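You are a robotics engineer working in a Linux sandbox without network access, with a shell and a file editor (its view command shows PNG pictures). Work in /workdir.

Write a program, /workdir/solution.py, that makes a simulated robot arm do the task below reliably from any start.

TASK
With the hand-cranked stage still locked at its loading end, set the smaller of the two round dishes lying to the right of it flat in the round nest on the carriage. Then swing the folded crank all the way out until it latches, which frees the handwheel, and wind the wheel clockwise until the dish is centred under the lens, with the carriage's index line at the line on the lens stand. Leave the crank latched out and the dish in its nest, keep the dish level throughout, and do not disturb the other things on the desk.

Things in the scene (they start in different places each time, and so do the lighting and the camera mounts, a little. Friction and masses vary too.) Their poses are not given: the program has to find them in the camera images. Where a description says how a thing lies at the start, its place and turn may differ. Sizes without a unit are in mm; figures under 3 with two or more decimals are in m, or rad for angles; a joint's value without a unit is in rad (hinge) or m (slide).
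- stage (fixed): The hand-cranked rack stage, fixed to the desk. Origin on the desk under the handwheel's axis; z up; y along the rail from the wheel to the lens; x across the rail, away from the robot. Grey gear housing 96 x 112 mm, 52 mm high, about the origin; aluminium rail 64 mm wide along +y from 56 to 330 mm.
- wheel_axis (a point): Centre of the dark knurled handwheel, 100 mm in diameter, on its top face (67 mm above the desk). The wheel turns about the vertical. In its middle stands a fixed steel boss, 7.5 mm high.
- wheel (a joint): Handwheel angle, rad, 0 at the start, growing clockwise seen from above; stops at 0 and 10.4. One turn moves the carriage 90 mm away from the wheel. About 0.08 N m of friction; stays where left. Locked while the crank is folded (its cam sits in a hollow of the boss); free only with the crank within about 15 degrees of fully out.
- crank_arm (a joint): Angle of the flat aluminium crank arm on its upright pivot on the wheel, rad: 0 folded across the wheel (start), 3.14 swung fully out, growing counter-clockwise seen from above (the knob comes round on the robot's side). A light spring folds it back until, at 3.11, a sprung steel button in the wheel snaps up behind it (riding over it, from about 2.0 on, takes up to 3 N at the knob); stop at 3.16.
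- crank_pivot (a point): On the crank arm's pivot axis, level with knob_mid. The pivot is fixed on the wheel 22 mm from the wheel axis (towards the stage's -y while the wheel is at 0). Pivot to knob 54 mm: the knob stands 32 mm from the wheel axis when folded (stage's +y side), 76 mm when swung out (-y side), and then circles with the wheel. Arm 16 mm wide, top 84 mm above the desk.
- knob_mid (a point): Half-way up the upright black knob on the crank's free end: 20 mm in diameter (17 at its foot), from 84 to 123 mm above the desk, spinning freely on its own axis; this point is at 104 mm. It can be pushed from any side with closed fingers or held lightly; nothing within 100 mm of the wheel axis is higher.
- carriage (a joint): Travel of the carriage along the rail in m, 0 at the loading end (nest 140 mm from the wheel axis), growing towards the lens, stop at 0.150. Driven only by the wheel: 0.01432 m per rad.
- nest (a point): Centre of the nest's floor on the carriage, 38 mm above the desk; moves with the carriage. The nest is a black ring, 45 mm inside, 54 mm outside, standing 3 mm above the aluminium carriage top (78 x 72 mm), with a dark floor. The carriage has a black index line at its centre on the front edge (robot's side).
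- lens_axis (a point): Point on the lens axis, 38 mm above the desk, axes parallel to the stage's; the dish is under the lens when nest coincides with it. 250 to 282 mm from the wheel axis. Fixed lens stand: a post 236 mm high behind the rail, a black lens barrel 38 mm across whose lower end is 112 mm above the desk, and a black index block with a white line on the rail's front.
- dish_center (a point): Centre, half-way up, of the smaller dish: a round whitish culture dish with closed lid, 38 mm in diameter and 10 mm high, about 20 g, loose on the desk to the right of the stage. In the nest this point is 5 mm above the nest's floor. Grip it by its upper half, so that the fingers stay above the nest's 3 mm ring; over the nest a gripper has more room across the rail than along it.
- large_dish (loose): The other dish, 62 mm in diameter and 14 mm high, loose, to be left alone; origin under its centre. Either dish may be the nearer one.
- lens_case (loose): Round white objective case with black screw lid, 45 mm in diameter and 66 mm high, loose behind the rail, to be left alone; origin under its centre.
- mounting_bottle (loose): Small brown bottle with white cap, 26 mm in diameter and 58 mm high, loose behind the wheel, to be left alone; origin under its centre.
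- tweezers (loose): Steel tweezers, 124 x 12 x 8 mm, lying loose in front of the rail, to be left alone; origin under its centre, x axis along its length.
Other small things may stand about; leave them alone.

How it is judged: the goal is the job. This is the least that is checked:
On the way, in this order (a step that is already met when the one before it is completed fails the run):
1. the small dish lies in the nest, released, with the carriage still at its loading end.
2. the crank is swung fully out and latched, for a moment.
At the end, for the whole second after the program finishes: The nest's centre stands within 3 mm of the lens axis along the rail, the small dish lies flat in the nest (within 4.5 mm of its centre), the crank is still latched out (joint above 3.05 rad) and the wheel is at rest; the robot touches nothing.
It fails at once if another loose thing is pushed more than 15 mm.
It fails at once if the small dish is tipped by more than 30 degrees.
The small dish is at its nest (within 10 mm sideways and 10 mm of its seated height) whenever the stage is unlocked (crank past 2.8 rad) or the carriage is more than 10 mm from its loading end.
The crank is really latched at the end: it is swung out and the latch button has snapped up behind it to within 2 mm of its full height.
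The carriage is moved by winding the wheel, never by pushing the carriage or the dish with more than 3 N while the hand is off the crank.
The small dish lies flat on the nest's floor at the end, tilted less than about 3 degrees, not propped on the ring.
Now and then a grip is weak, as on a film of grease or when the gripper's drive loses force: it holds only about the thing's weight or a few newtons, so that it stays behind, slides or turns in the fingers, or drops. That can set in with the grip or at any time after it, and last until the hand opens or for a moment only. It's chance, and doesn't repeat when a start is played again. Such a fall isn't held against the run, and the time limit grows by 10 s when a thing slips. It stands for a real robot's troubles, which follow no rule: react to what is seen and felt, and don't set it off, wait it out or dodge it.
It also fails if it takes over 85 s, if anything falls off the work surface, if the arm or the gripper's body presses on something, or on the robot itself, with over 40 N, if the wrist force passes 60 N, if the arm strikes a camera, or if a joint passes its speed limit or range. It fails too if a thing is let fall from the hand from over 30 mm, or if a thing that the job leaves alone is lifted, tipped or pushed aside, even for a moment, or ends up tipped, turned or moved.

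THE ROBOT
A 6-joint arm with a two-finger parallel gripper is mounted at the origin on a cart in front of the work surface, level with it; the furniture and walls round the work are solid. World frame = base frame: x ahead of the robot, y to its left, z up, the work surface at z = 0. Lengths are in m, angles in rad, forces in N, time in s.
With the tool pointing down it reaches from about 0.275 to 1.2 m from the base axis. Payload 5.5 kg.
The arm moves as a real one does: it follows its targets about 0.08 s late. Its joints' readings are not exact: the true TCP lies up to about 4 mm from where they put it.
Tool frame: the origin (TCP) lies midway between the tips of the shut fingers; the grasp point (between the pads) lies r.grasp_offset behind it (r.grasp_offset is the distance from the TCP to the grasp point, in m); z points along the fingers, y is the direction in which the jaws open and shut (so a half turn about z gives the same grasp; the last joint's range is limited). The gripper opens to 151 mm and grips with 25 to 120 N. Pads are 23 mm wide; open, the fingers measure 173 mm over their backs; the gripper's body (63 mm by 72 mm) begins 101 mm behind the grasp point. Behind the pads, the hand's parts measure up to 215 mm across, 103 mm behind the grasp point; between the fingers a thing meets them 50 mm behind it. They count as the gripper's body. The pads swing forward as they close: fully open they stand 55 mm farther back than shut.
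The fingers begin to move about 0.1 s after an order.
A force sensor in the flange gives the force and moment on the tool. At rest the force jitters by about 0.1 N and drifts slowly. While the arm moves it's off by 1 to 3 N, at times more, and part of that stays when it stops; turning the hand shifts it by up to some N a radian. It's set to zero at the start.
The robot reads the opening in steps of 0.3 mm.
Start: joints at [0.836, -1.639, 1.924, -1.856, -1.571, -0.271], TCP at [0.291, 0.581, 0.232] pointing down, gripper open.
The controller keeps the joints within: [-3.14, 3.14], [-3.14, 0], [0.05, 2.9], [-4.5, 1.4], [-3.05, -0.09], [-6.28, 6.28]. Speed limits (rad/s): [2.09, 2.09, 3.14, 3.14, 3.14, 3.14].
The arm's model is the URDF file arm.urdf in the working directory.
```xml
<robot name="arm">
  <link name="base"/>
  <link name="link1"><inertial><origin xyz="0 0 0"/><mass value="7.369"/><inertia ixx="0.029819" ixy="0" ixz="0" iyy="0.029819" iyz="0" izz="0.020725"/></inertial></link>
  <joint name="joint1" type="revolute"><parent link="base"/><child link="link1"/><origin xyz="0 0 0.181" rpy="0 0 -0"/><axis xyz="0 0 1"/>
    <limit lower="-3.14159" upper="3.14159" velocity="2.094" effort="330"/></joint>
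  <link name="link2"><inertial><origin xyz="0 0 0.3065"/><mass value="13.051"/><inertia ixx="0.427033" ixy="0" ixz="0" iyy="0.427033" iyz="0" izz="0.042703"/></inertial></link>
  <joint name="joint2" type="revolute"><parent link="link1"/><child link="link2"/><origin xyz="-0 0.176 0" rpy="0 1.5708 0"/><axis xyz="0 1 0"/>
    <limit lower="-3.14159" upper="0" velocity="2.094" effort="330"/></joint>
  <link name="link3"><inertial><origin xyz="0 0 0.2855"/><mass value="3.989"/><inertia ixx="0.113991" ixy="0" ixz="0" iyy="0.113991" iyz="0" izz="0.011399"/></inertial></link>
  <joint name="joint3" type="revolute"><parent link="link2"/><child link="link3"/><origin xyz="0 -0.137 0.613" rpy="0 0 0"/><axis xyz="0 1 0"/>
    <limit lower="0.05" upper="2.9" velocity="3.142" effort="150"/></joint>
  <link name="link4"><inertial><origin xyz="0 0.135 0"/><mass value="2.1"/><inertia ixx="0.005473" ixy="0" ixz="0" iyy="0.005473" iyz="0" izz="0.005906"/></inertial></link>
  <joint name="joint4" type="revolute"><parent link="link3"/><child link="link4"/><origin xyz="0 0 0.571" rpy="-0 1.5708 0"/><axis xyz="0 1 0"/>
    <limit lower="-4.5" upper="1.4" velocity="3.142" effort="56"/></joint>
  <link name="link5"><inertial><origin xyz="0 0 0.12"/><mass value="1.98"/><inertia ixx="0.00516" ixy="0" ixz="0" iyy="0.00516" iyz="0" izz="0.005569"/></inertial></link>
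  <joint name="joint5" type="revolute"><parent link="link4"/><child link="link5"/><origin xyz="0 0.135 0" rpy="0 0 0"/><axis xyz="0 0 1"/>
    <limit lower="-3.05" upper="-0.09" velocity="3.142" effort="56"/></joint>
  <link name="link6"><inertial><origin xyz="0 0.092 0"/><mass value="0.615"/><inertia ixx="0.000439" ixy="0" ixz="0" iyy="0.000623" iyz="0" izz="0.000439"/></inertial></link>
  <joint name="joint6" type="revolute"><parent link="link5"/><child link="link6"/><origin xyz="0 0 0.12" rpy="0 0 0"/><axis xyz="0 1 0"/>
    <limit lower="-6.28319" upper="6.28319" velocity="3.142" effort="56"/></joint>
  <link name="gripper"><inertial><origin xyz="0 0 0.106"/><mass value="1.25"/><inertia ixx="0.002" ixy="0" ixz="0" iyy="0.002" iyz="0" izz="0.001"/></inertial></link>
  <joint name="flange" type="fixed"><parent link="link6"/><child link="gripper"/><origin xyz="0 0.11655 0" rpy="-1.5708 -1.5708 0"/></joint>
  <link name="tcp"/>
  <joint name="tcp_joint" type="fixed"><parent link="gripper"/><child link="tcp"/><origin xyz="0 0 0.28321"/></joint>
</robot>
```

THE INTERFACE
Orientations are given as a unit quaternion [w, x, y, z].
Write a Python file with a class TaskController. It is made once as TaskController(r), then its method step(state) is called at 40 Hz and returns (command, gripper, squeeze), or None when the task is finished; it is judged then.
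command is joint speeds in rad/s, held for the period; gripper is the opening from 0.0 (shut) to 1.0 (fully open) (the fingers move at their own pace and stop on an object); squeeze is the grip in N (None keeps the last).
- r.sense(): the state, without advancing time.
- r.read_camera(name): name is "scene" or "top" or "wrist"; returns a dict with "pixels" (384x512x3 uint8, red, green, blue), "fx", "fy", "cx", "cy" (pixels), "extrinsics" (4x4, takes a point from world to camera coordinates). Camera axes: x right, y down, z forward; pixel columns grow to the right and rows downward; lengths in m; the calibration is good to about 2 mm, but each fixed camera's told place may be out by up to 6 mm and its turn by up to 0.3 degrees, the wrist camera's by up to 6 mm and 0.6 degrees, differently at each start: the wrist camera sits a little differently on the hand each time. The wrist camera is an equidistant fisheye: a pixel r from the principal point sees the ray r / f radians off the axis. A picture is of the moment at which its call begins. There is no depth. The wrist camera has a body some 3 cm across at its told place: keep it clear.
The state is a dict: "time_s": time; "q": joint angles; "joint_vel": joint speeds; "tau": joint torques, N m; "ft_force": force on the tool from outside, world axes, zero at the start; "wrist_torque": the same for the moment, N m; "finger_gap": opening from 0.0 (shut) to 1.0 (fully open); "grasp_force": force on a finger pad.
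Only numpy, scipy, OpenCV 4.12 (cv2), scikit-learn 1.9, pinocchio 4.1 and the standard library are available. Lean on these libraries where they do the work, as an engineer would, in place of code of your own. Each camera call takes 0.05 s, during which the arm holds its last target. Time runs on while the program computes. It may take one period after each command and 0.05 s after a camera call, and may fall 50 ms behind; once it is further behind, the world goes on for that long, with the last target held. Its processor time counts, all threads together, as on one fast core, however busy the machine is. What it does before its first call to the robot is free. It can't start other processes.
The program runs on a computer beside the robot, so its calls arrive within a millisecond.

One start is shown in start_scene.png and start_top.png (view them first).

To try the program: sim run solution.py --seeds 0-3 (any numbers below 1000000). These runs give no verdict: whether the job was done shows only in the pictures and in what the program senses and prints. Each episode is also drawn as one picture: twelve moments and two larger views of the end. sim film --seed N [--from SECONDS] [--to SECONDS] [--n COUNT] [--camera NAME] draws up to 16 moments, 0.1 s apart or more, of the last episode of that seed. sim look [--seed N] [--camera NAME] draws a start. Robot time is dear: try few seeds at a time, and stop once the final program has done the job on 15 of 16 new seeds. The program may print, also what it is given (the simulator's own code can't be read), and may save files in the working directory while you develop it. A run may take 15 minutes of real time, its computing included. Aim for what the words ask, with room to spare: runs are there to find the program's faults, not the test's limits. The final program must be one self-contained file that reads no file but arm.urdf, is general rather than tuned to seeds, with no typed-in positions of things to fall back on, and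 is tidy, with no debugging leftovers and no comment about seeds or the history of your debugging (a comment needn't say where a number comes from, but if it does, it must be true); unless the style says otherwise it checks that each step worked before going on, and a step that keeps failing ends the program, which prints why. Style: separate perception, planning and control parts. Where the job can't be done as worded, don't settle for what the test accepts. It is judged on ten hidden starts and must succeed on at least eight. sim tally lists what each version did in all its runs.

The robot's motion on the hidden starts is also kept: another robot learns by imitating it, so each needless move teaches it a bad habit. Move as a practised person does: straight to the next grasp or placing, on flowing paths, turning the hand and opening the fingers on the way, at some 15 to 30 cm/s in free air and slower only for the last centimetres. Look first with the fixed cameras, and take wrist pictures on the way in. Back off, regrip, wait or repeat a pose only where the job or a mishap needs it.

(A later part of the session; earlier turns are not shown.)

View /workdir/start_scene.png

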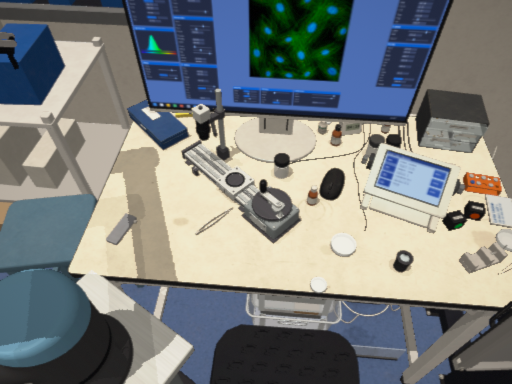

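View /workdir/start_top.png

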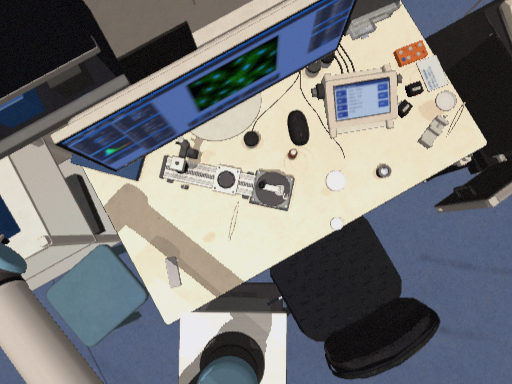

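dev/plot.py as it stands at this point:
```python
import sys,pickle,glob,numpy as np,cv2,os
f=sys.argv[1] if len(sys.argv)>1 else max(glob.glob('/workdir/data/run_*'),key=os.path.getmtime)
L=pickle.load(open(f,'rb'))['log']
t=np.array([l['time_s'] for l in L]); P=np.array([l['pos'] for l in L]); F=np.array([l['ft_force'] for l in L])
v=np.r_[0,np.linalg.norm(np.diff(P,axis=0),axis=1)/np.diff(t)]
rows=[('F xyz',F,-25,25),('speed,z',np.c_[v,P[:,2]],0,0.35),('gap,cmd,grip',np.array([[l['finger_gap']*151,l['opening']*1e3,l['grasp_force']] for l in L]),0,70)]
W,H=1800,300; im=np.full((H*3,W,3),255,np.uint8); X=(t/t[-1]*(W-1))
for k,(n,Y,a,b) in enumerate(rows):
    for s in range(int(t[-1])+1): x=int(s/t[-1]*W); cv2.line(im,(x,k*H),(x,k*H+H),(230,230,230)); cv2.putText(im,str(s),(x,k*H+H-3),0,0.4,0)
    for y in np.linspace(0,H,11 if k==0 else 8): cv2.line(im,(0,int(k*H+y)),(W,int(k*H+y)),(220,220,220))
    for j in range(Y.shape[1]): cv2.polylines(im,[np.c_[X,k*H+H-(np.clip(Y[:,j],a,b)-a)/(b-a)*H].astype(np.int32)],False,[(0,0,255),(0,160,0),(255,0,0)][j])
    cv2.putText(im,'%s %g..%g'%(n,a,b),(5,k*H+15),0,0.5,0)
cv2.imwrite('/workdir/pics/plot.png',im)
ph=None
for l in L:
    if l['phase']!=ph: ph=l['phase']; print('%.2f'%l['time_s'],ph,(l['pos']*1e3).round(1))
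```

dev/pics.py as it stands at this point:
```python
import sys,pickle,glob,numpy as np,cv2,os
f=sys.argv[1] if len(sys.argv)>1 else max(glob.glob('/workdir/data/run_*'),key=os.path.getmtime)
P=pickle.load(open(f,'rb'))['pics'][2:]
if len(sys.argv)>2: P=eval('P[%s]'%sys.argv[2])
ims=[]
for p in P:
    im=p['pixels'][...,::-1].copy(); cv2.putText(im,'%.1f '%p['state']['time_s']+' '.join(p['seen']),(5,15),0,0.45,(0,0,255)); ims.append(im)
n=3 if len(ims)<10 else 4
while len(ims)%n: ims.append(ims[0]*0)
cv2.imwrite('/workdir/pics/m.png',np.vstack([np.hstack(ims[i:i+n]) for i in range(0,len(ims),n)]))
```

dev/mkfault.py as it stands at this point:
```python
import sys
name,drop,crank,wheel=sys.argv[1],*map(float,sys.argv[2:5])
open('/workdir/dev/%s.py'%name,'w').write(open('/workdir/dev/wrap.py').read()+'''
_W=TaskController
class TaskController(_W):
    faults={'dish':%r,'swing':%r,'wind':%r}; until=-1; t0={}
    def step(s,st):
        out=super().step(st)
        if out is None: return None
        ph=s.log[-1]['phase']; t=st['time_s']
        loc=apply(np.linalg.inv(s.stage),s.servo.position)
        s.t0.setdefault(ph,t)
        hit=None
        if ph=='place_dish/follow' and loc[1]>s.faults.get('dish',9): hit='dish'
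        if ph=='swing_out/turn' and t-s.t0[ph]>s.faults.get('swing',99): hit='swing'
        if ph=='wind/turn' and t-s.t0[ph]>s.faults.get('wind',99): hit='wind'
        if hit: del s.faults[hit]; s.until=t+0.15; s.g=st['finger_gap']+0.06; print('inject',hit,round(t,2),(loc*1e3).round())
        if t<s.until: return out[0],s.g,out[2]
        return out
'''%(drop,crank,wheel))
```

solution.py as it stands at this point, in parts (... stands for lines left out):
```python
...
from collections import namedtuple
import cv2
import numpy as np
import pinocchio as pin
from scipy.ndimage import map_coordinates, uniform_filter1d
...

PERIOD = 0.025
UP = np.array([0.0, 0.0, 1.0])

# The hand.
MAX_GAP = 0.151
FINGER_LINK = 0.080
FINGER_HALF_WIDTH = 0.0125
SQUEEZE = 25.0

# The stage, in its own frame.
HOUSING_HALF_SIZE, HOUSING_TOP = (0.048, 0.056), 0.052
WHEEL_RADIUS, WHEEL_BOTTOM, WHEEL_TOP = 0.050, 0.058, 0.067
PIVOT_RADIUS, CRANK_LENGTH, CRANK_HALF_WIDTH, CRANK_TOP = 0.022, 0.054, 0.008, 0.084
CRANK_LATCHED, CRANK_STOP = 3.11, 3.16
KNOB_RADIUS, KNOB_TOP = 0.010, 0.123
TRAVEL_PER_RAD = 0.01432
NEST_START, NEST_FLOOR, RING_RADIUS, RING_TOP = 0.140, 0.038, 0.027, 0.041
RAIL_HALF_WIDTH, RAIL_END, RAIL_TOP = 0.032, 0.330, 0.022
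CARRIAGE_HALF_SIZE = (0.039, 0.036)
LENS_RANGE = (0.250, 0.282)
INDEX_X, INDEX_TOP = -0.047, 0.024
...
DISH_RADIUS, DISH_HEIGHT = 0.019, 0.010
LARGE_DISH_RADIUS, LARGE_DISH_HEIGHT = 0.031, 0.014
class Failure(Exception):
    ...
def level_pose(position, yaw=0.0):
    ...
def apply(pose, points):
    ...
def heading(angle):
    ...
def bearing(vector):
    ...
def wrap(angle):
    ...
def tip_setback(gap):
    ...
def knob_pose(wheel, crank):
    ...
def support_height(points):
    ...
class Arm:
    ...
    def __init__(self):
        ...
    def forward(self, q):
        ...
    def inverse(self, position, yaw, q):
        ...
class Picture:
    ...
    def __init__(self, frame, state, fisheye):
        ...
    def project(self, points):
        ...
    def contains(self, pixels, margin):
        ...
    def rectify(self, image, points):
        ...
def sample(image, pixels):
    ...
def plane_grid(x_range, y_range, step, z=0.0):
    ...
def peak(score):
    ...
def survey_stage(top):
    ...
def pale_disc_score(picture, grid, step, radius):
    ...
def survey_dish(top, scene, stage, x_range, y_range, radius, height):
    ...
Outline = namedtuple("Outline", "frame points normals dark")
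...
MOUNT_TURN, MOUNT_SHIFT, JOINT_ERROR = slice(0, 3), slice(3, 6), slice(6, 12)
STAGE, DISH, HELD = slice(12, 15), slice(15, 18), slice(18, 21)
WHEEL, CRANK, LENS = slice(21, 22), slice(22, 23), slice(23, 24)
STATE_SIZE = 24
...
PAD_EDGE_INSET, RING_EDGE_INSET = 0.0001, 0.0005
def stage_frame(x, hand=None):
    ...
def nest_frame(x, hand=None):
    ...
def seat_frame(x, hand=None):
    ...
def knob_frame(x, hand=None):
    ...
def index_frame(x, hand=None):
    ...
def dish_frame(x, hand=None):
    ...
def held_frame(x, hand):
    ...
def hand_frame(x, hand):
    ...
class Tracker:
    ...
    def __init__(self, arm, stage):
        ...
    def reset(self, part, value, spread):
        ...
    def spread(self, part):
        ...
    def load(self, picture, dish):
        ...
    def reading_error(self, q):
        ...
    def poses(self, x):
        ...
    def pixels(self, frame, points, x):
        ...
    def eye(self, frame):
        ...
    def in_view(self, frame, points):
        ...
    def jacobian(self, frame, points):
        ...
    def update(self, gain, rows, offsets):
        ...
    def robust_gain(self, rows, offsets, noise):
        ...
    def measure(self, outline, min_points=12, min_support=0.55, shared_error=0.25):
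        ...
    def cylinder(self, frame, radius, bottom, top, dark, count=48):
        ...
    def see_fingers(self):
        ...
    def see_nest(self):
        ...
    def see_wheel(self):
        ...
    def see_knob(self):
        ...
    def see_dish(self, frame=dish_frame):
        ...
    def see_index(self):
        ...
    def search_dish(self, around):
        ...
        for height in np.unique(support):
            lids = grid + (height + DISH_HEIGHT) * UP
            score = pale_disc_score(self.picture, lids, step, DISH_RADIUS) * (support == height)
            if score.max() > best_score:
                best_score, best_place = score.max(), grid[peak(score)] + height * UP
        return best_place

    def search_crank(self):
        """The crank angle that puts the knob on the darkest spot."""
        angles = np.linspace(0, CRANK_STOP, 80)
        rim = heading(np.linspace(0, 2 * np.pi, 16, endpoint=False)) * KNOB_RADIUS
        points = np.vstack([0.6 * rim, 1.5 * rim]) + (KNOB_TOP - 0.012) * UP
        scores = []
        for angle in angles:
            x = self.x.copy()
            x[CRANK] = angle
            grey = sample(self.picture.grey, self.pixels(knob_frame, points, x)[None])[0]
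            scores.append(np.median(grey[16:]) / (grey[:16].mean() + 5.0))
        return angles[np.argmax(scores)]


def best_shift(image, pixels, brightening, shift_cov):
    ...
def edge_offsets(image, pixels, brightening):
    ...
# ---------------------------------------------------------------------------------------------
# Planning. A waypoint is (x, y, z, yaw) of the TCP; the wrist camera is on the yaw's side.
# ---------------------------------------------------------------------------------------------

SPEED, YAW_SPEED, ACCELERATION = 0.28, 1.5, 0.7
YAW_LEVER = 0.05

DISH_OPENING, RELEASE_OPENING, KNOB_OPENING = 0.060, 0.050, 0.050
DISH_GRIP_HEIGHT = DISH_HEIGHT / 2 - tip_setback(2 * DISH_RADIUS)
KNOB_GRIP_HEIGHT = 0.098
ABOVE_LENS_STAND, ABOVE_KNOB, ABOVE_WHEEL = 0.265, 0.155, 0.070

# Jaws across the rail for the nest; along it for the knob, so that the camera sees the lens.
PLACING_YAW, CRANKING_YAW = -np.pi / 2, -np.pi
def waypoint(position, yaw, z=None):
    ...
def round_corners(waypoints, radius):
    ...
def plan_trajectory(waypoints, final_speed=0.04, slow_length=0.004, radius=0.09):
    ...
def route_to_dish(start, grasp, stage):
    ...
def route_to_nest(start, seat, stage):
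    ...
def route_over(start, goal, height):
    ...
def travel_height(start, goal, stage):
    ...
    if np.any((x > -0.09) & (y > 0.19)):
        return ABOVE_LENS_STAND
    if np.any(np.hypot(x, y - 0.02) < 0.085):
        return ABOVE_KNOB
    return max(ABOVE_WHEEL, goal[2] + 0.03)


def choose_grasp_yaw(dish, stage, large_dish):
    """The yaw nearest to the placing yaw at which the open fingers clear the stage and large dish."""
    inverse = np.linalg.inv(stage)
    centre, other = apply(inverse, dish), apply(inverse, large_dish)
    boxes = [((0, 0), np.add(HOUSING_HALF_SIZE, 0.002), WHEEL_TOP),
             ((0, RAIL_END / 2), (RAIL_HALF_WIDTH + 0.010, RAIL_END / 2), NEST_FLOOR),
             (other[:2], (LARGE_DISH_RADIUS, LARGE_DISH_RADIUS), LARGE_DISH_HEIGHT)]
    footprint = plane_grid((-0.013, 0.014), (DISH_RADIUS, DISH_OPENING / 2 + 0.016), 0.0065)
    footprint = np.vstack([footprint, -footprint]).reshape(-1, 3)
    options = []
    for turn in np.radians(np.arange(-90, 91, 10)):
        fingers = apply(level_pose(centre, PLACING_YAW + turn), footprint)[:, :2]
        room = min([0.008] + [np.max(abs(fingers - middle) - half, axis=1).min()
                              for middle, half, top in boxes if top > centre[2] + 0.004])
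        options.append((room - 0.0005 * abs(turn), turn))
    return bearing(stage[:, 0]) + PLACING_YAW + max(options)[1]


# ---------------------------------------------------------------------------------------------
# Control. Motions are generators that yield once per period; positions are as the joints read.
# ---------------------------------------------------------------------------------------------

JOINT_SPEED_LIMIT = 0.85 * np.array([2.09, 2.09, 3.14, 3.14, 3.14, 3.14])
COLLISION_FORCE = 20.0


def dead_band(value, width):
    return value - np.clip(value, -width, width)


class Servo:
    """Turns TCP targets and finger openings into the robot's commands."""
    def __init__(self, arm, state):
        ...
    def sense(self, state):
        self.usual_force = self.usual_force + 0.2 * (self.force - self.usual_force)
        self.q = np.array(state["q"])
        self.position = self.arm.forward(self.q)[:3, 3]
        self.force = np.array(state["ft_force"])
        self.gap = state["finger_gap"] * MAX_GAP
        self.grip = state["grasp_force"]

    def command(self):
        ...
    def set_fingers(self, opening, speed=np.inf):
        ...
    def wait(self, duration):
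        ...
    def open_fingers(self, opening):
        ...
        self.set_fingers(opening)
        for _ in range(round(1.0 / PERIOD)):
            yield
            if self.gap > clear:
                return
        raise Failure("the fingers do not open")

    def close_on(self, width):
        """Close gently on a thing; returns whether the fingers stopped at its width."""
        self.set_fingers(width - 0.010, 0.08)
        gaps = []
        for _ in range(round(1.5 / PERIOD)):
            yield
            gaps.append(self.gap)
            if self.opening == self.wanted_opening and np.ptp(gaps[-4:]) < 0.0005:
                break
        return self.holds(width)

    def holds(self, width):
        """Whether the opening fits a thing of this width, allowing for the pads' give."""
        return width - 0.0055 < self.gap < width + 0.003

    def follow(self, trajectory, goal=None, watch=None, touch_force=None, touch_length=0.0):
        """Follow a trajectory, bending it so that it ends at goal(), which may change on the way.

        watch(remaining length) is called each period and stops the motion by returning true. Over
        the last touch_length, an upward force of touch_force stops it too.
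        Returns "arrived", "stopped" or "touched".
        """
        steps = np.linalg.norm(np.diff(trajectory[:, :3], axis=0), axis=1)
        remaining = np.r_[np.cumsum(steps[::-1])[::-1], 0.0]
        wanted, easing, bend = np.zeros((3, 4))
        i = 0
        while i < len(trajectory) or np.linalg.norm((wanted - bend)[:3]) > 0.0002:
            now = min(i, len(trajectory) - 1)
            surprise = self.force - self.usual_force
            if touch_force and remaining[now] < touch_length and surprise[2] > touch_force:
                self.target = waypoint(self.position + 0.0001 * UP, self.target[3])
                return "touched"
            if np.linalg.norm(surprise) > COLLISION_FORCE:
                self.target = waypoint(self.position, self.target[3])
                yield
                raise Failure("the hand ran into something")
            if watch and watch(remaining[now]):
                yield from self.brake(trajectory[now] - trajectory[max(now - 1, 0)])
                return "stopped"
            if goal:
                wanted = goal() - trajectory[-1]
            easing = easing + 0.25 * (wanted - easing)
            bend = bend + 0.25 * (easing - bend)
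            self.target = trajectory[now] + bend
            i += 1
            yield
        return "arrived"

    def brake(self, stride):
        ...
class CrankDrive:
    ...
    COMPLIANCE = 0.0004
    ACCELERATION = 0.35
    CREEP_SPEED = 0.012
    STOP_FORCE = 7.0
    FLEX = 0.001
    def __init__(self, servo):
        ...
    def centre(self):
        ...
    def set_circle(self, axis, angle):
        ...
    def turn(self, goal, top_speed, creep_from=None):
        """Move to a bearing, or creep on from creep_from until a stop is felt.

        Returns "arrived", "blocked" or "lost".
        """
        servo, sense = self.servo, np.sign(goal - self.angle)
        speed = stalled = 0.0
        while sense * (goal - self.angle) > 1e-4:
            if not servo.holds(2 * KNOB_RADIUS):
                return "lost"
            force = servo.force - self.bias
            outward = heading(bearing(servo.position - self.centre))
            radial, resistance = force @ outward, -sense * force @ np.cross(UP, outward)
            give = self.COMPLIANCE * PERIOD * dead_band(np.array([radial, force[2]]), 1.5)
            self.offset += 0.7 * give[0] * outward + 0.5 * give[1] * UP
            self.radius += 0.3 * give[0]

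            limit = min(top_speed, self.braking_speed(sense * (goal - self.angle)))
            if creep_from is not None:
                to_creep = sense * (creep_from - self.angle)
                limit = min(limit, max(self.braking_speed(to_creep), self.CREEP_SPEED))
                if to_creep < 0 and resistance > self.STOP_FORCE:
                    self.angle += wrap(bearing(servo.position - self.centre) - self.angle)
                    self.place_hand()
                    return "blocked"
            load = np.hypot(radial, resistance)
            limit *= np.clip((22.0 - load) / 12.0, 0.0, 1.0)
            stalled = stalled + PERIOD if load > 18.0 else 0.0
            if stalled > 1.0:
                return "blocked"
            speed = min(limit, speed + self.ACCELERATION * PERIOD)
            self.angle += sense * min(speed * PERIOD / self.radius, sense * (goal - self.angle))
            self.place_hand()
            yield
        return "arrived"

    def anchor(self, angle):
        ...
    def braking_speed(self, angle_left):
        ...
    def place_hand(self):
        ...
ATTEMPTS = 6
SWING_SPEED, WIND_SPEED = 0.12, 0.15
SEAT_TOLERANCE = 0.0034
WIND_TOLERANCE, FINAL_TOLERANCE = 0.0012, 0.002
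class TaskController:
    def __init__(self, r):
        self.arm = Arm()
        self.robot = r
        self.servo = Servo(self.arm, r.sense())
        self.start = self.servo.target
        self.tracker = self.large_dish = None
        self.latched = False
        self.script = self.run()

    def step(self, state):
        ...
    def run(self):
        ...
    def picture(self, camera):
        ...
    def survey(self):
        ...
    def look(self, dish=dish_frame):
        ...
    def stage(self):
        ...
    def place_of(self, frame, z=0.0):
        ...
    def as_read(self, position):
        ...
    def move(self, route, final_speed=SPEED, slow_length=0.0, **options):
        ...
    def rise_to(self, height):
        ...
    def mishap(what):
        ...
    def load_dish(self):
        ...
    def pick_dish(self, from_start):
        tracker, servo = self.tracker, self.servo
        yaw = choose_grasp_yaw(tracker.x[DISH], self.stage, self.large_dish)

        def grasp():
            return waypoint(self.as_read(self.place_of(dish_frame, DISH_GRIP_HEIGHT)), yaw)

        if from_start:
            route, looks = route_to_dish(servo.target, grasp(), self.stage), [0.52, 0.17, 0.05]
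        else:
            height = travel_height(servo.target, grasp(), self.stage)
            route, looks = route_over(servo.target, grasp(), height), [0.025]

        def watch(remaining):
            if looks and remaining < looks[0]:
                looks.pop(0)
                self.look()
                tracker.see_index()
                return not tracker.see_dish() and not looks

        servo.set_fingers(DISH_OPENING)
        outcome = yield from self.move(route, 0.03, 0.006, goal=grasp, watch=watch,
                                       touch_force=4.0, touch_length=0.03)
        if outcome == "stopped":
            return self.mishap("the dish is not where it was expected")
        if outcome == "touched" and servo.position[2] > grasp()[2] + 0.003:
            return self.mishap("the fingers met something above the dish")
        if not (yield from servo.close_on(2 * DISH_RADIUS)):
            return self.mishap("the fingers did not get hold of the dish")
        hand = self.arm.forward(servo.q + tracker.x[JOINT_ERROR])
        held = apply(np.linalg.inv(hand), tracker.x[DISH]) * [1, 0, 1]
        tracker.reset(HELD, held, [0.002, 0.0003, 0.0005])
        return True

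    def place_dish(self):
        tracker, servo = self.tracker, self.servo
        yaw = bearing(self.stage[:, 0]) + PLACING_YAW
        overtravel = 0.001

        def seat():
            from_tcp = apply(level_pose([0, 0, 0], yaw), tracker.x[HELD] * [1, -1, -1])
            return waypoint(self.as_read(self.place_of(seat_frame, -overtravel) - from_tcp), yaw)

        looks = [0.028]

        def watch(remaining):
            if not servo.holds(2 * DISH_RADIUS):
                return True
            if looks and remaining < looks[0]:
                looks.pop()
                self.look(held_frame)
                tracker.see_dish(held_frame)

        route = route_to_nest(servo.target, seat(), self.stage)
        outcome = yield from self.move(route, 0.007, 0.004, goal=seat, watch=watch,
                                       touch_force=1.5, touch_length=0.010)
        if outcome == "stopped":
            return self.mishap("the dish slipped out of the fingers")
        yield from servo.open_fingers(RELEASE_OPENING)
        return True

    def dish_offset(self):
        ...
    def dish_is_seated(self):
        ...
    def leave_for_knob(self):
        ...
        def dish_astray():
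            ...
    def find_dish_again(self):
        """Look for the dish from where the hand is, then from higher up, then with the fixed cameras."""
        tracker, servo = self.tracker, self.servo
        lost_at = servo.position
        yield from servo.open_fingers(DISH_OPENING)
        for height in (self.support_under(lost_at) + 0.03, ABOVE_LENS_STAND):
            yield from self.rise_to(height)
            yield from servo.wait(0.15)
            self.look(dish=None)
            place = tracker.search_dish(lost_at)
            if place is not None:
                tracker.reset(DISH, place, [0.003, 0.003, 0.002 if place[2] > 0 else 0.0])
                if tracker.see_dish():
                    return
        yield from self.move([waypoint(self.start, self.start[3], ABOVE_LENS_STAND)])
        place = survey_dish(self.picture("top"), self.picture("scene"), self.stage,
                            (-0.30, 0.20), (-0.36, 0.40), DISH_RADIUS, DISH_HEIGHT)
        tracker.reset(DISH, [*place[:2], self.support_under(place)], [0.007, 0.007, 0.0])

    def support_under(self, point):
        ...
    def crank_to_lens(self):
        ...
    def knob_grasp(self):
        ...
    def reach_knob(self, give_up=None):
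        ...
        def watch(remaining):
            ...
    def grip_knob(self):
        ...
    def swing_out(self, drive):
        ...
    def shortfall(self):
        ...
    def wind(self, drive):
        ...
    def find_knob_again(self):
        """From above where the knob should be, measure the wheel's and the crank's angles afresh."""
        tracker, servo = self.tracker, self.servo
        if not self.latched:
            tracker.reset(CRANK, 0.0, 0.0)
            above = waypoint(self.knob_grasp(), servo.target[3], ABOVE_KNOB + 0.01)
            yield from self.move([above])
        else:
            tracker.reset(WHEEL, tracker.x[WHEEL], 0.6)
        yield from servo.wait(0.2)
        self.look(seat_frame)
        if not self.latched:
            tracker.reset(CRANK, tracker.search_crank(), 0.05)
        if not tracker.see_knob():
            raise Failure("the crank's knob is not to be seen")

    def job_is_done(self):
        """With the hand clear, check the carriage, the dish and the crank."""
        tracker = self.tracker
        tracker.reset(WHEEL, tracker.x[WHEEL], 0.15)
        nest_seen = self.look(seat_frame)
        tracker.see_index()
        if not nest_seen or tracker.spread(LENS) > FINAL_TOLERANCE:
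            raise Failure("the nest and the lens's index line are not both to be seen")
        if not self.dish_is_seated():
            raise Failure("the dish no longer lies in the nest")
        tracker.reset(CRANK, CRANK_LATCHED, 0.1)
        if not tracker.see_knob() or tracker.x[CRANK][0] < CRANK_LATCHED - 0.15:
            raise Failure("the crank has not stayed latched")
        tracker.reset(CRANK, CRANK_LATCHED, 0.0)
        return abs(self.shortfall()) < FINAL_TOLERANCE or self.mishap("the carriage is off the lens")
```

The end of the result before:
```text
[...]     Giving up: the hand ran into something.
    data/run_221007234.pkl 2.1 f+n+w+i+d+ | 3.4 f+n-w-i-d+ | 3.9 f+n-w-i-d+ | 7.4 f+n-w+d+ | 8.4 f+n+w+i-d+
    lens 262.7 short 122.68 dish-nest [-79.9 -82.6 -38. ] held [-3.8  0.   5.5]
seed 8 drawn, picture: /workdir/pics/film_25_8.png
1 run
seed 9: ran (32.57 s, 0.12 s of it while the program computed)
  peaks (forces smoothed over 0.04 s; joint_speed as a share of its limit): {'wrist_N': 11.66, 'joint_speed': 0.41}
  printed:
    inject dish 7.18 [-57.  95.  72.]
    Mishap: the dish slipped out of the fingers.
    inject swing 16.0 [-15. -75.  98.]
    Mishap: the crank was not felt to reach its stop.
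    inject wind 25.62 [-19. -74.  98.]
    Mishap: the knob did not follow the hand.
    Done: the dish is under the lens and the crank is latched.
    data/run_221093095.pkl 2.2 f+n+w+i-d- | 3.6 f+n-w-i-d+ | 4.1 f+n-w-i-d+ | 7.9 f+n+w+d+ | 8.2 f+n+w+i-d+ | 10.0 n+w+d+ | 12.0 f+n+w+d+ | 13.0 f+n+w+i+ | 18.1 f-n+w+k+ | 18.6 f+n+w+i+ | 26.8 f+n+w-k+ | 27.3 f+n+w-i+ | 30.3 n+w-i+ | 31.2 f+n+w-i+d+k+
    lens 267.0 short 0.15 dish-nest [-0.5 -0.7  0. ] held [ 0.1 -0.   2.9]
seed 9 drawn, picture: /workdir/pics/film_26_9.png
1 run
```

```bash
cd /workdir; python3 dev/plot.py data/run_221007234.pkl;python3 dev/pics.py data/run_221093095.pkl; cp pics/m.png pics/m2.png; python3 dev/pics.py data/run_221007234.pkl; sim film --seed 8 --from 8.4 --to 9.8 --n 8 --camera wrist;python3 -c "
import pickle
for l in pickle.load(open('data/run_221007234.pkl','rb'))['log'][-45:]:
    print('%.3f'%l['time_s'],(l['pos']*1e3).round(1),l['target'][3].round(2),'gap %.1f grip %.1f'%(l['finger_gap']*151,l['grasp_force']),l['ft_force'].round(1),l['phase'])"
```

View /workdir/pics/m.png

View /workdir/pics/m2.png

```text
0.00 pick_dish/follow [290.8 581.3 232. ]
4.68 pick_dish/close_on [ 552.4 -212.5    3.5]
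5.18 place_dish/follow [ 552.7 -212.8    3.4]
6.86 place_dish/follow/brake [383.9  16.2  70. ]
7.03 find_dish_again/open_fingers [392.1  51.   70.7]
7.26 find_dish_again/wait [393.2  54.9  70.7]
7.41 pick_dish/follow [393.2  54.8  70.8]
9.01 pick_dish/close_on [376.   40.    1.9]
9.46 place_dish/follow [379.7  38.9   4.4]
9.68  [377.6  39.4   6.2]
picture: /workdir/pics/part_0_8.png
8.583 [376.1  39.7  17.8] -0.42 gap 60.1 grip 0.0 [-1.  5. -0.] pick_dish/follow
8.608 [376.   39.8  15.8] -0.42 gap 60.1 grip 0.0 [-0.4  5.6  0.7] pick_dish/follow
8.633 [376.   39.9  14.1] -0.42 gap 60.1 grip 0.0 [-0.9  5.7  0.7] pick_dish/follow
8.658 [376.   39.9  12.6] -0.42 gap 60.1 grip 0.0 [-1.1  5.7 -0.2] pick_dish/follow
8.683 [375.9  39.9  11.3] -0.42 gap 60.1 grip 0.0 [-0.3  5.7  0. ] pick_dish/follow
8.708 [375.9  40.   10.1] -0.42 gap 60.1 grip 0.0 [-0.6  5.2 -0.4] pick_dish/follow
8.733 [376.   40.    9.1] -0.42 gap 60.1 grip 0.0 [-0.9  6.   0.1] pick_dish/follow
8.758 [376.   40.    8.1] -0.42 gap 60.1 grip 0.0 [-0.9  6.2  0. ] pick_dish/follow
8.783 [376.   40.    7.2] -0.42 gap 60.1 grip 0.0 [-1.1  5.8  0.3] pick_dish/follow
8.808 [376.   40.    6.4] -0.42 gap 60.1 grip 0.0 [-0.4  5.9  0.3] pick_dish/follow
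8.833 [376.   40.    5.6] -0.42 gap 60.1 grip 0.0 [-1.2  5.7 -0.2] pick_dish/follow
8.858 [376.   40.    4.9] -0.42 gap 60.1 grip 0.0 [-0.7  5.8  0.6] pick_dish/follow
8.883 [376.   40.    4.2] -0.42 gap 60.1 grip 0.0 [-0.1  5.7  0. ] pick_dish/follow
8.908 [376.   40.    3.6] -0.42 gap 60.1 grip 0.0 [-0.4  5.5 -0.2] pick_dish/follow
8.933 [376.  40.   3.] -0.42 gap 60.1 grip 0.0 [-0.6  5.1 -0.5] pick_dish/follow
8.958 [376.   40.    2.5] -0.42 gap 60.1 grip 0.0 [-0.   4.9  0.2] pick_dish/follow
8.983 [376.   40.    2.2] -0.42 gap 60.1 grip 0.0 [-0.3  5.6  0.2] pick_dish/follow
9.008 [376.   40.    1.9] -0.42 gap 60.1 grip 0.0 [-0.2  5.1  0.2] pick_dish/close_on
9.033 [376.   40.    1.7] -0.42 gap 60.1 grip 0.3 [-0.3  5.3  0.2] pick_dish/close_on
9.058 [376.   40.    1.7] -0.42 gap 60.1 grip 1.6 [-1.1  5.3  3.3] pick_dish/close_on
9.083 [376.1  40.    1.7] -0.42 gap 60.1 grip 1.4 [-1.1  5.5  3.2] pick_dish/close_on
9.108 [376.1  40.    1.7] -0.42 gap 60.1 grip 1.2 [-0.8  5.1  2.8] pick_dish/close_on
9.133 [376.3  40.    1.8] -0.42 gap 58.5 grip 5.1 [-0.2  7.  11.2] pick_dish/close_on
9.158 [376.7  40.    2.1] -0.42 gap 56.7 grip 7.3 [-0.9  5.8 15.6] pick_dish/close_on
9.183 [377.1  39.9   2.4] -0.42 gap 54.5 grip 9.0 [-0.9  5.1 18.9] pick_dish/close_on
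9.208 [377.5  39.8   2.6] -0.42 gap 52.7 grip 10.7 [-0.9  5.2 21.8] pick_dish/close_on
9.233 [377.9  39.7   2.9] -0.42 gap 50.6 grip 12.3 [-0.9  4.7 25.4] pick_dish/close_on
9.258 [378.2  39.6   3.2] -0.42 gap 48.7 grip 13.9 [-1.2  5.2 28.7] pick_dish/close_on
9.283 [378.6  39.6   3.4] -0.42 gap 46.6 grip 15.2 [-1.   4.9 32. ] pick_dish/close_on
9.308 [378.9  39.5   3.7] -0.42 gap 44.7 grip 16.3 [ 0.4 11.9 33.9] pick_dish/close_on
9.333 [379.2  39.4   3.9] -0.42 gap 42.6 grip 18.6 [-0.9  6.5 38.2] pick_dish/close_on
9.358 [379.5  39.3   4.1] -0.42 gap 41.1 grip 27.8 [-4.6 12.3 48.3] pick_dish/close_on
9.383 [379.7  39.1   4.3] -0.42 gap 40.1 grip 30.2 [-1.4  4.1 44.1] pick_dish/close_on
9.408 [379.7  38.9   4.4] -0.42 gap 39.8 grip 29.3 [-1.9  7.5 41.8] pick_dish/close_on
9.433 [379.7  38.9   4.4] -0.42 gap 39.8 grip 29.3 [-1.8  7.5 41.6] pick_dish/close_on
9.458 [379.7  38.9   4.4] -0.42 gap 39.8 grip 29.3 [-1.9  7.7 41.7] place_dish/follow
9.483 [379.7  38.9   4.4] -0.42 gap 39.8 grip 29.3 [-1.7  7.8 41.8] place_dish/follow
9.508 [379.7  38.9   4.4] -0.42 gap 39.8 grip 29.1 [-1.6  7.7 41.4] place_dish/follow
9.533 [379.7  38.9   4.5] -0.42 gap 39.8 grip 28.4 [-0.8  7.3 39.5] place_dish/follow
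9.558 [379.7  38.9   4.5] -0.42 gap 39.8 grip 26.7 [ 0.6  6.3 35.4] place_dish/follow
9.583 [379.6  38.9   4.7] -0.42 gap 39.5 grip 24.8 [ 1.7  4.4 30.9] place_dish/follow
9.608 [379.3  38.9   4.9] -0.42 gap 38.6 grip 24.4 [-0.4  3.6 28.8] place_dish/follow
9.633 [379.   38.9   5.3] -0.42 gap 36.5 grip 22.4 [-0.4  2.7 24.6] place_dish/follow
9.658 [378.5  39.1   5.8] -0.42 gap 35.2 grip 25.5 [0.8 3.8 4.3] place_dish/follow
9.683 [377.6  39.4   6.2] -0.42 gap 35.2 grip 25.3 [-3.6  5.3  0.2]
```

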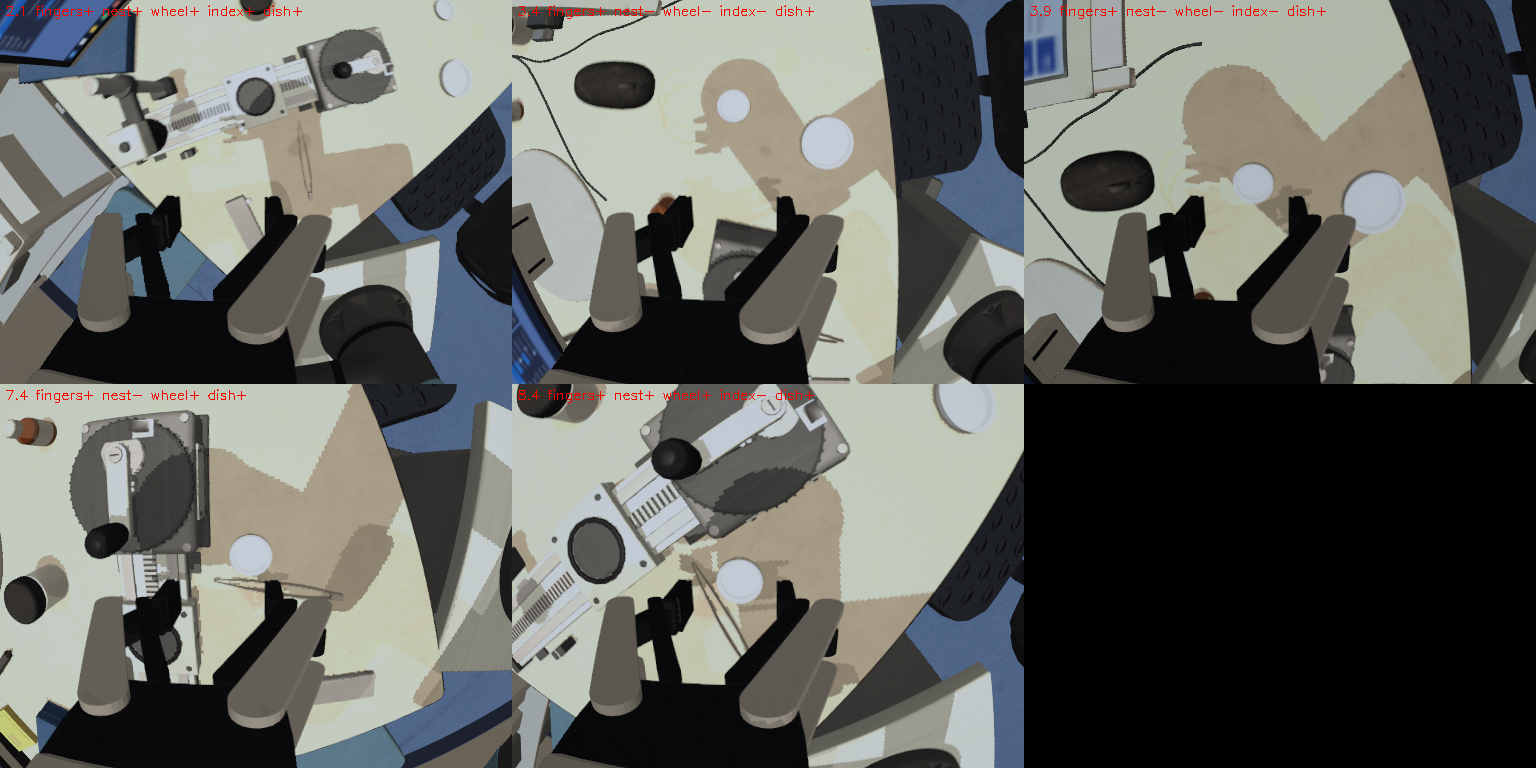

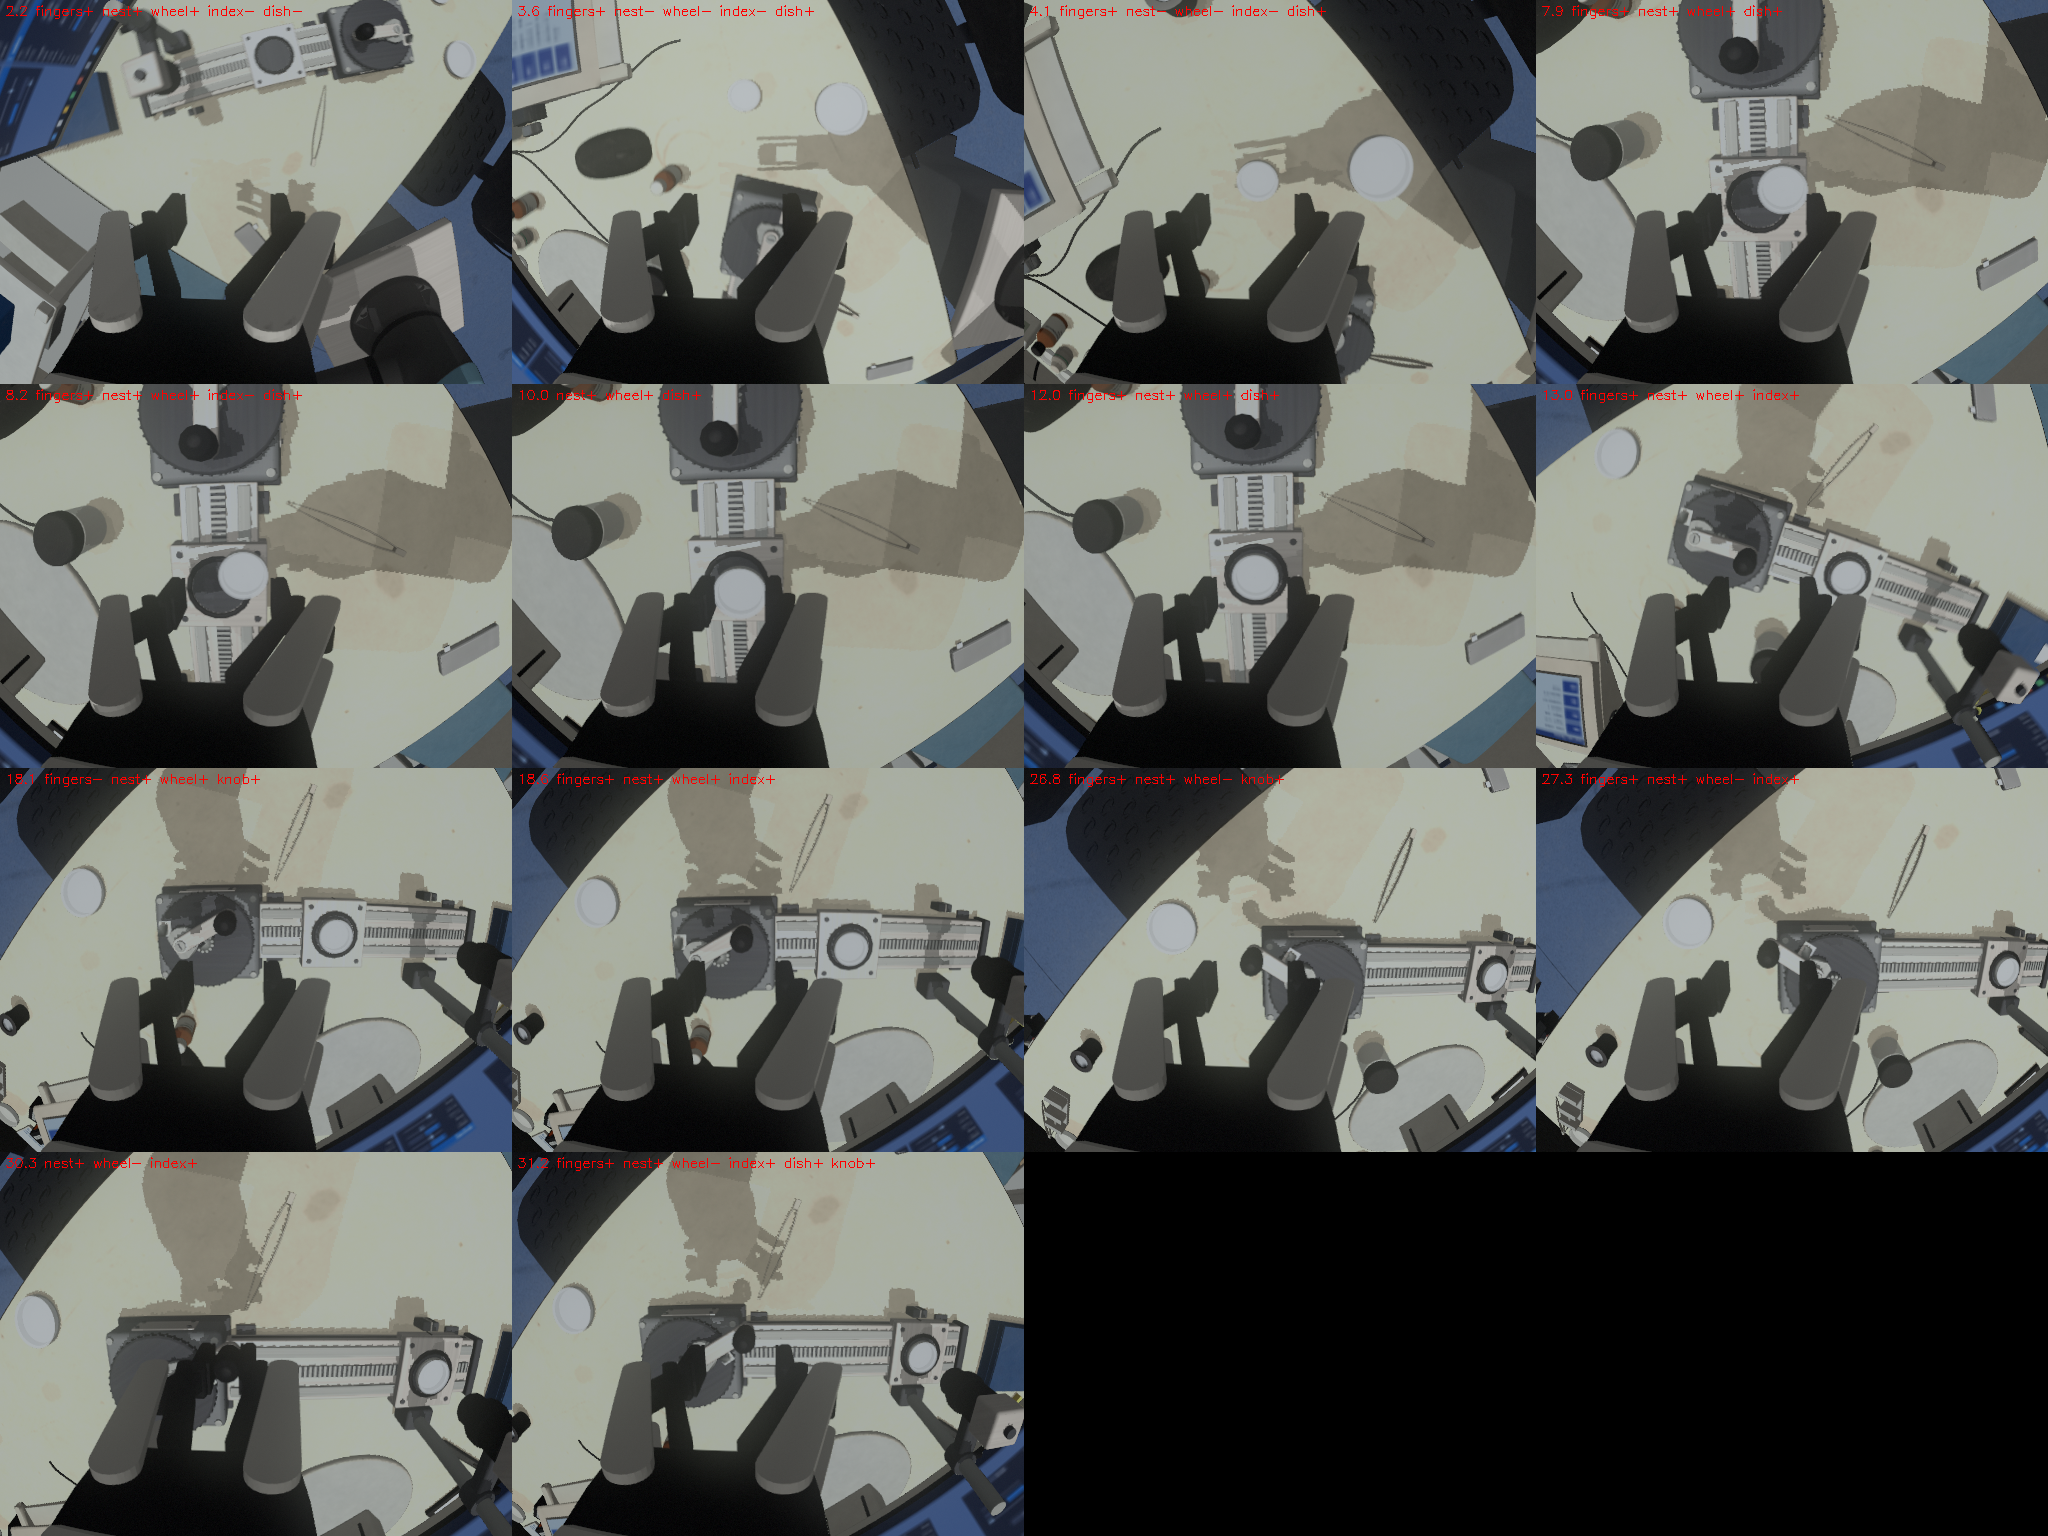

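```bash
cd /workdir; python3 - <<'E'
s=open('solution.py').read()
def rep(a,b):
    global s
    assert s.count(a)==1,a
    s=s.replace(a,b)
rep('''    def search_crank(self):''','''    def search_clutter(self):
        """Points round the dish where thin dark things, such as tweezers, lie on the desk."""
        grid = plane_grid((-0.06, 0.06), (-0.06, 0.06), 0.001, 0.004)
        grey = sample(self.picture.grey, self.pixels(dish_frame, grid, self.x))
        filled = cv2.morphologyEx(grey, cv2.MORPH_CLOSE, np.ones((6, 6)))
        off_dish = np.hypot(grid[..., 0], grid[..., 1]) > DISH_RADIUS + 0.005
        points = grid[(grey < 0.8 * filled) & off_dish]
        return apply(dish_frame(self.x), points[self.in_view(dish_frame, points)])

    def search_crank(self):''')
a=s.index("def choose_grasp_yaw"); b=s.index("# ----",a)
s=s[:a]+'''def choose_grasp_yaw(dish, opening, stage, large_dish, clutter):
    """The yaw nearest to the placing yaw at which the open fingers have room beside the dish."""
    inverse = np.linalg.inv(stage)
    centre, other, clutter = apply(inverse, dish), apply(inverse, large_dish), apply(inverse, clutter)
    boxes = [((0, 0), np.add(HOUSING_HALF_SIZE, 0.002), WHEEL_TOP),
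             ((0, RAIL_END / 2), (RAIL_HALF_WIDTH + 0.010, RAIL_END / 2), NEST_FLOOR),
             (other[:2], (LARGE_DISH_RADIUS, LARGE_DISH_RADIUS), LARGE_DISH_HEIGHT)]
    reach = opening / 2 + FINGER_THICKNESS
    backs = np.array([[x, y, 0] for x in np.linspace(-1, 1, 5) * FINGER_HALF_WIDTH
                      for y in (-reach, reach)])
    options = []
    for turn in np.radians(np.arange(-90, 91, 5)):
        hand = level_pose(centre, PLACING_YAW + turn)
        room = min([0.004] + [np.max(abs(apply(hand, backs)[:, :2] - middle) - half, axis=1).min()
                              for middle, half, top in boxes if top > centre[2] + 0.004])
        x, y, _ = abs(apply(np.linalg.inv(hand), clutter)).T
        covered = np.sum((x < FINGER_HALF_WIDTH + 0.003) & (y < reach + 0.002))
        options.append((room - 0.008 * covered / (covered + 15) - 0.0005 * abs(turn), turn))
    return bearing(stage[:, 0]) + PLACING_YAW + max(options)[1]


'''+s[b:]
rep("FINGER_HALF_WIDTH = 0.0125","FINGER_HALF_WIDTH, FINGER_THICKNESS = 0.0125, 0.012")
rep("DISH_OPENING, RELEASE_OPENING, KNOB_OPENING = 0.060, 0.050, 0.050","DISH_OPENING, TIGHT_OPENING, KNOB_OPENING = 0.060, 0.048, 0.048")
rep("servo.open_fingers(RELEASE_OPENING)","servo.open_fingers(TIGHT_OPENING)")
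rep("        yaw = choose_grasp_yaw(tracker.x[DISH], self.stage, self.large_dish)\n","        opening = DISH_OPENING if from_start else TIGHT_OPENING\n        yaw = choose_grasp_yaw(tracker.x[DISH], opening, self.stage, self.large_dish, self.clutter)\n")
rep("servo.set_fingers(DISH_OPENING)","servo.set_fingers(opening)")
rep("        self.latched = False\n","        self.clutter = np.zeros((0, 3))\n        self.latched = False\n")
rep("[0.52, 0.17, 0.05]","[0.47, 0.17, 0.05]")
rep("""                if tracker.see_dish():
                    return
""","""                if tracker.see_dish():
                    self.clutter = tracker.search_clutter()
                    return
""")
a=s.index("    def close_on("); b=s.index("    def follow(")
s=s[:a]+'''    def close_on(self, width):
        """Close gently on a thing; returns whether the fingers stopped at its width."""
        self.set_fingers(width - OVERCLOSE, 0.08)
        resting_force, gaps = self.usual_force, []
        for _ in range(round(1.5 / PERIOD)):
            yield
            gaps.append(self.gap)
            # The pads swing forward as they close, and so press on whatever is under them.
            if self.gap > width + 0.003 and self.force[2] - resting_force[2] > 10.0:
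                return False
            if self.opening == self.wanted_opening and np.ptp(gaps[-4:]) < 0.0005:
                break
        return width - 0.005 < self.gap < width + 0.003

    def hand_is_empty(self):
        """Whether the closing fingers have met nothing."""
        return self.gap < self.wanted_opening + 0.002

'''+s[b:]
rep("COLLISION_FORCE = 20.0\n","COLLISION_FORCE = 20.0\nOVERCLOSE = 0.010\n")
rep("            if not servo.holds(2 * KNOB_RADIUS):","            if servo.hand_is_empty() or servo.gap > 2 * KNOB_RADIUS + 0.004:")
rep("            if not servo.holds(2 * DISH_RADIUS):","            if servo.hand_is_empty():")
rep('        self.grip = state["grasp_force"]\n',"")
rep("            if np.linalg.norm(surprise) > COLLISION_FORCE:","            if np.linalg.norm(surprise) > COLLISION_FORCE:")
a=s.index("        if not self.latched:\n            tracker.reset(CRANK, 0.0"); b=s.index("    def job_is_done")
s=s[:a]+'''        if self.latched:
            tracker.reset(WHEEL, tracker.x[WHEEL], 0.6)
            self.look(seat_frame)
            if tracker.see_knob():
                return
        else:
            tracker.reset(CRANK, 0.0, 0.0)
            yield from self.move([waypoint(self.knob_grasp(), servo.target[3], ABOVE_KNOB + 0.01)])
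            # The spring folds the crank back slowly: wait until it has come to rest.
            for _ in range(12):
                before = tracker.x[CRANK][0]
                self.look(seat_frame)
                tracker.reset(CRANK, tracker.search_crank(), 0.05)
                if tracker.see_knob() and abs(tracker.x[CRANK][0] - before) < 0.03:
                    return
                yield from servo.wait(0.4)
        raise Failure("the crank's knob is not to be seen at rest")

'''+s[b:]
open('solution.py','w').write(s)
E
python3 dev/mkfault.py fb 0.0 1.3 2.7;  python3 dev/mkfault.py fc 0.05 1.1 4.2
sim run dev/fb.py --seeds 8; sim run dev/fc.py --seeds 10
```

```text
seed 8: ran (32.17 s)
  peaks (forces smoothed over 0.04 s; joint_speed as a share of its limit): {'wrist_N': 15.6, 'joint_speed': 0.41}
  printed:
    inject dish 6.67 [-89.   7.  70.]
    Mishap: the dish slipped out of the fingers.
    inject swing 15.78 [-37. -60.  98.]
    Mishap: the crank was not felt to reach its stop.
    inject wind 24.8 [76. -8. 98.]
    Mishap: the knob did not follow the hand.
    Done: the dish is under the lens and the crank is latched.
    data/run_221244301.pkl 2.2 f+n+w+i+d- | 3.4 f+n-w-i-d+ | 3.8 f+n-w-i-d+ | 7.5 n+w+d+ | 8.3 f+n-w+i-d+ | 10.3 n+w+d+ | 12.1 f+n+w+d+ | 13.1 f+n+w+i+ | 17.7 f+n+w+k+ | 18.2 f+n+w+k+ | 18.6 f+n+w+i+ | 25.8 f+n+w+k+ | 26.3 f+n+w+i+ | 29.9 n+w-i+ | 30.8 f+n+w-i+d+k+
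    lens 262.7 short 0.30 dish-nest [-0.3 -0.5  0. ] held [-0. -0.  3.]
seed 8 drawn, picture: /workdir/pics/film_27_8.png
1 run
seed 10: ran (35.17 s, 0.07 s of it while the program computed)
  peaks (forces smoothed over 0.04 s; joint_speed as a share of its limit): {'wrist_N': 9.09, 'joint_speed': 0.47}
  printed:
    inject dish 6.97 [-82.  53.  70.]
    Mishap: the dish slipped out of the fingers.
    inject swing 18.64 [-52. -41.  97.]
    Mishap: the crank was not felt to reach its stop.
    inject wind 29.57 [-77. -11.  97.]
    Mishap: the knob did not follow the hand.
    Done: the dish is under the lens and the crank is latched.
    data/run_221315805.pkl 2.4 f+n+w+i+d- | 3.5 f+n-w-i-d+ | 4.0 f+n-w-i-d+ | 8.2 f+n+w+d- | 9.6 f+n+w+d+ | 11.1 f+n+w+i-d+ | 13.4 n+w+d+ | 15.1 f+n+w+d+ | 16.2 f+n+w+i+ | 20.6 f-n+w+k+ | 21.0 f+n+w+k+ | 21.5 f+n+w+k+ | 21.9 f+n+w+i+ | 30.6 f+n+w-k+ | 31.1 f+n+w-i+ | 32.9 n+w-i+ | 33.8 f+n+w-i+d+k+
    lens 254.5 short 0.04 dish-nest [-1.5 -1.   0. ] held [0.9 0.3 3. ]
seed 10 drawn, picture: /workdir/pics/film_28_10.png
1 run
```

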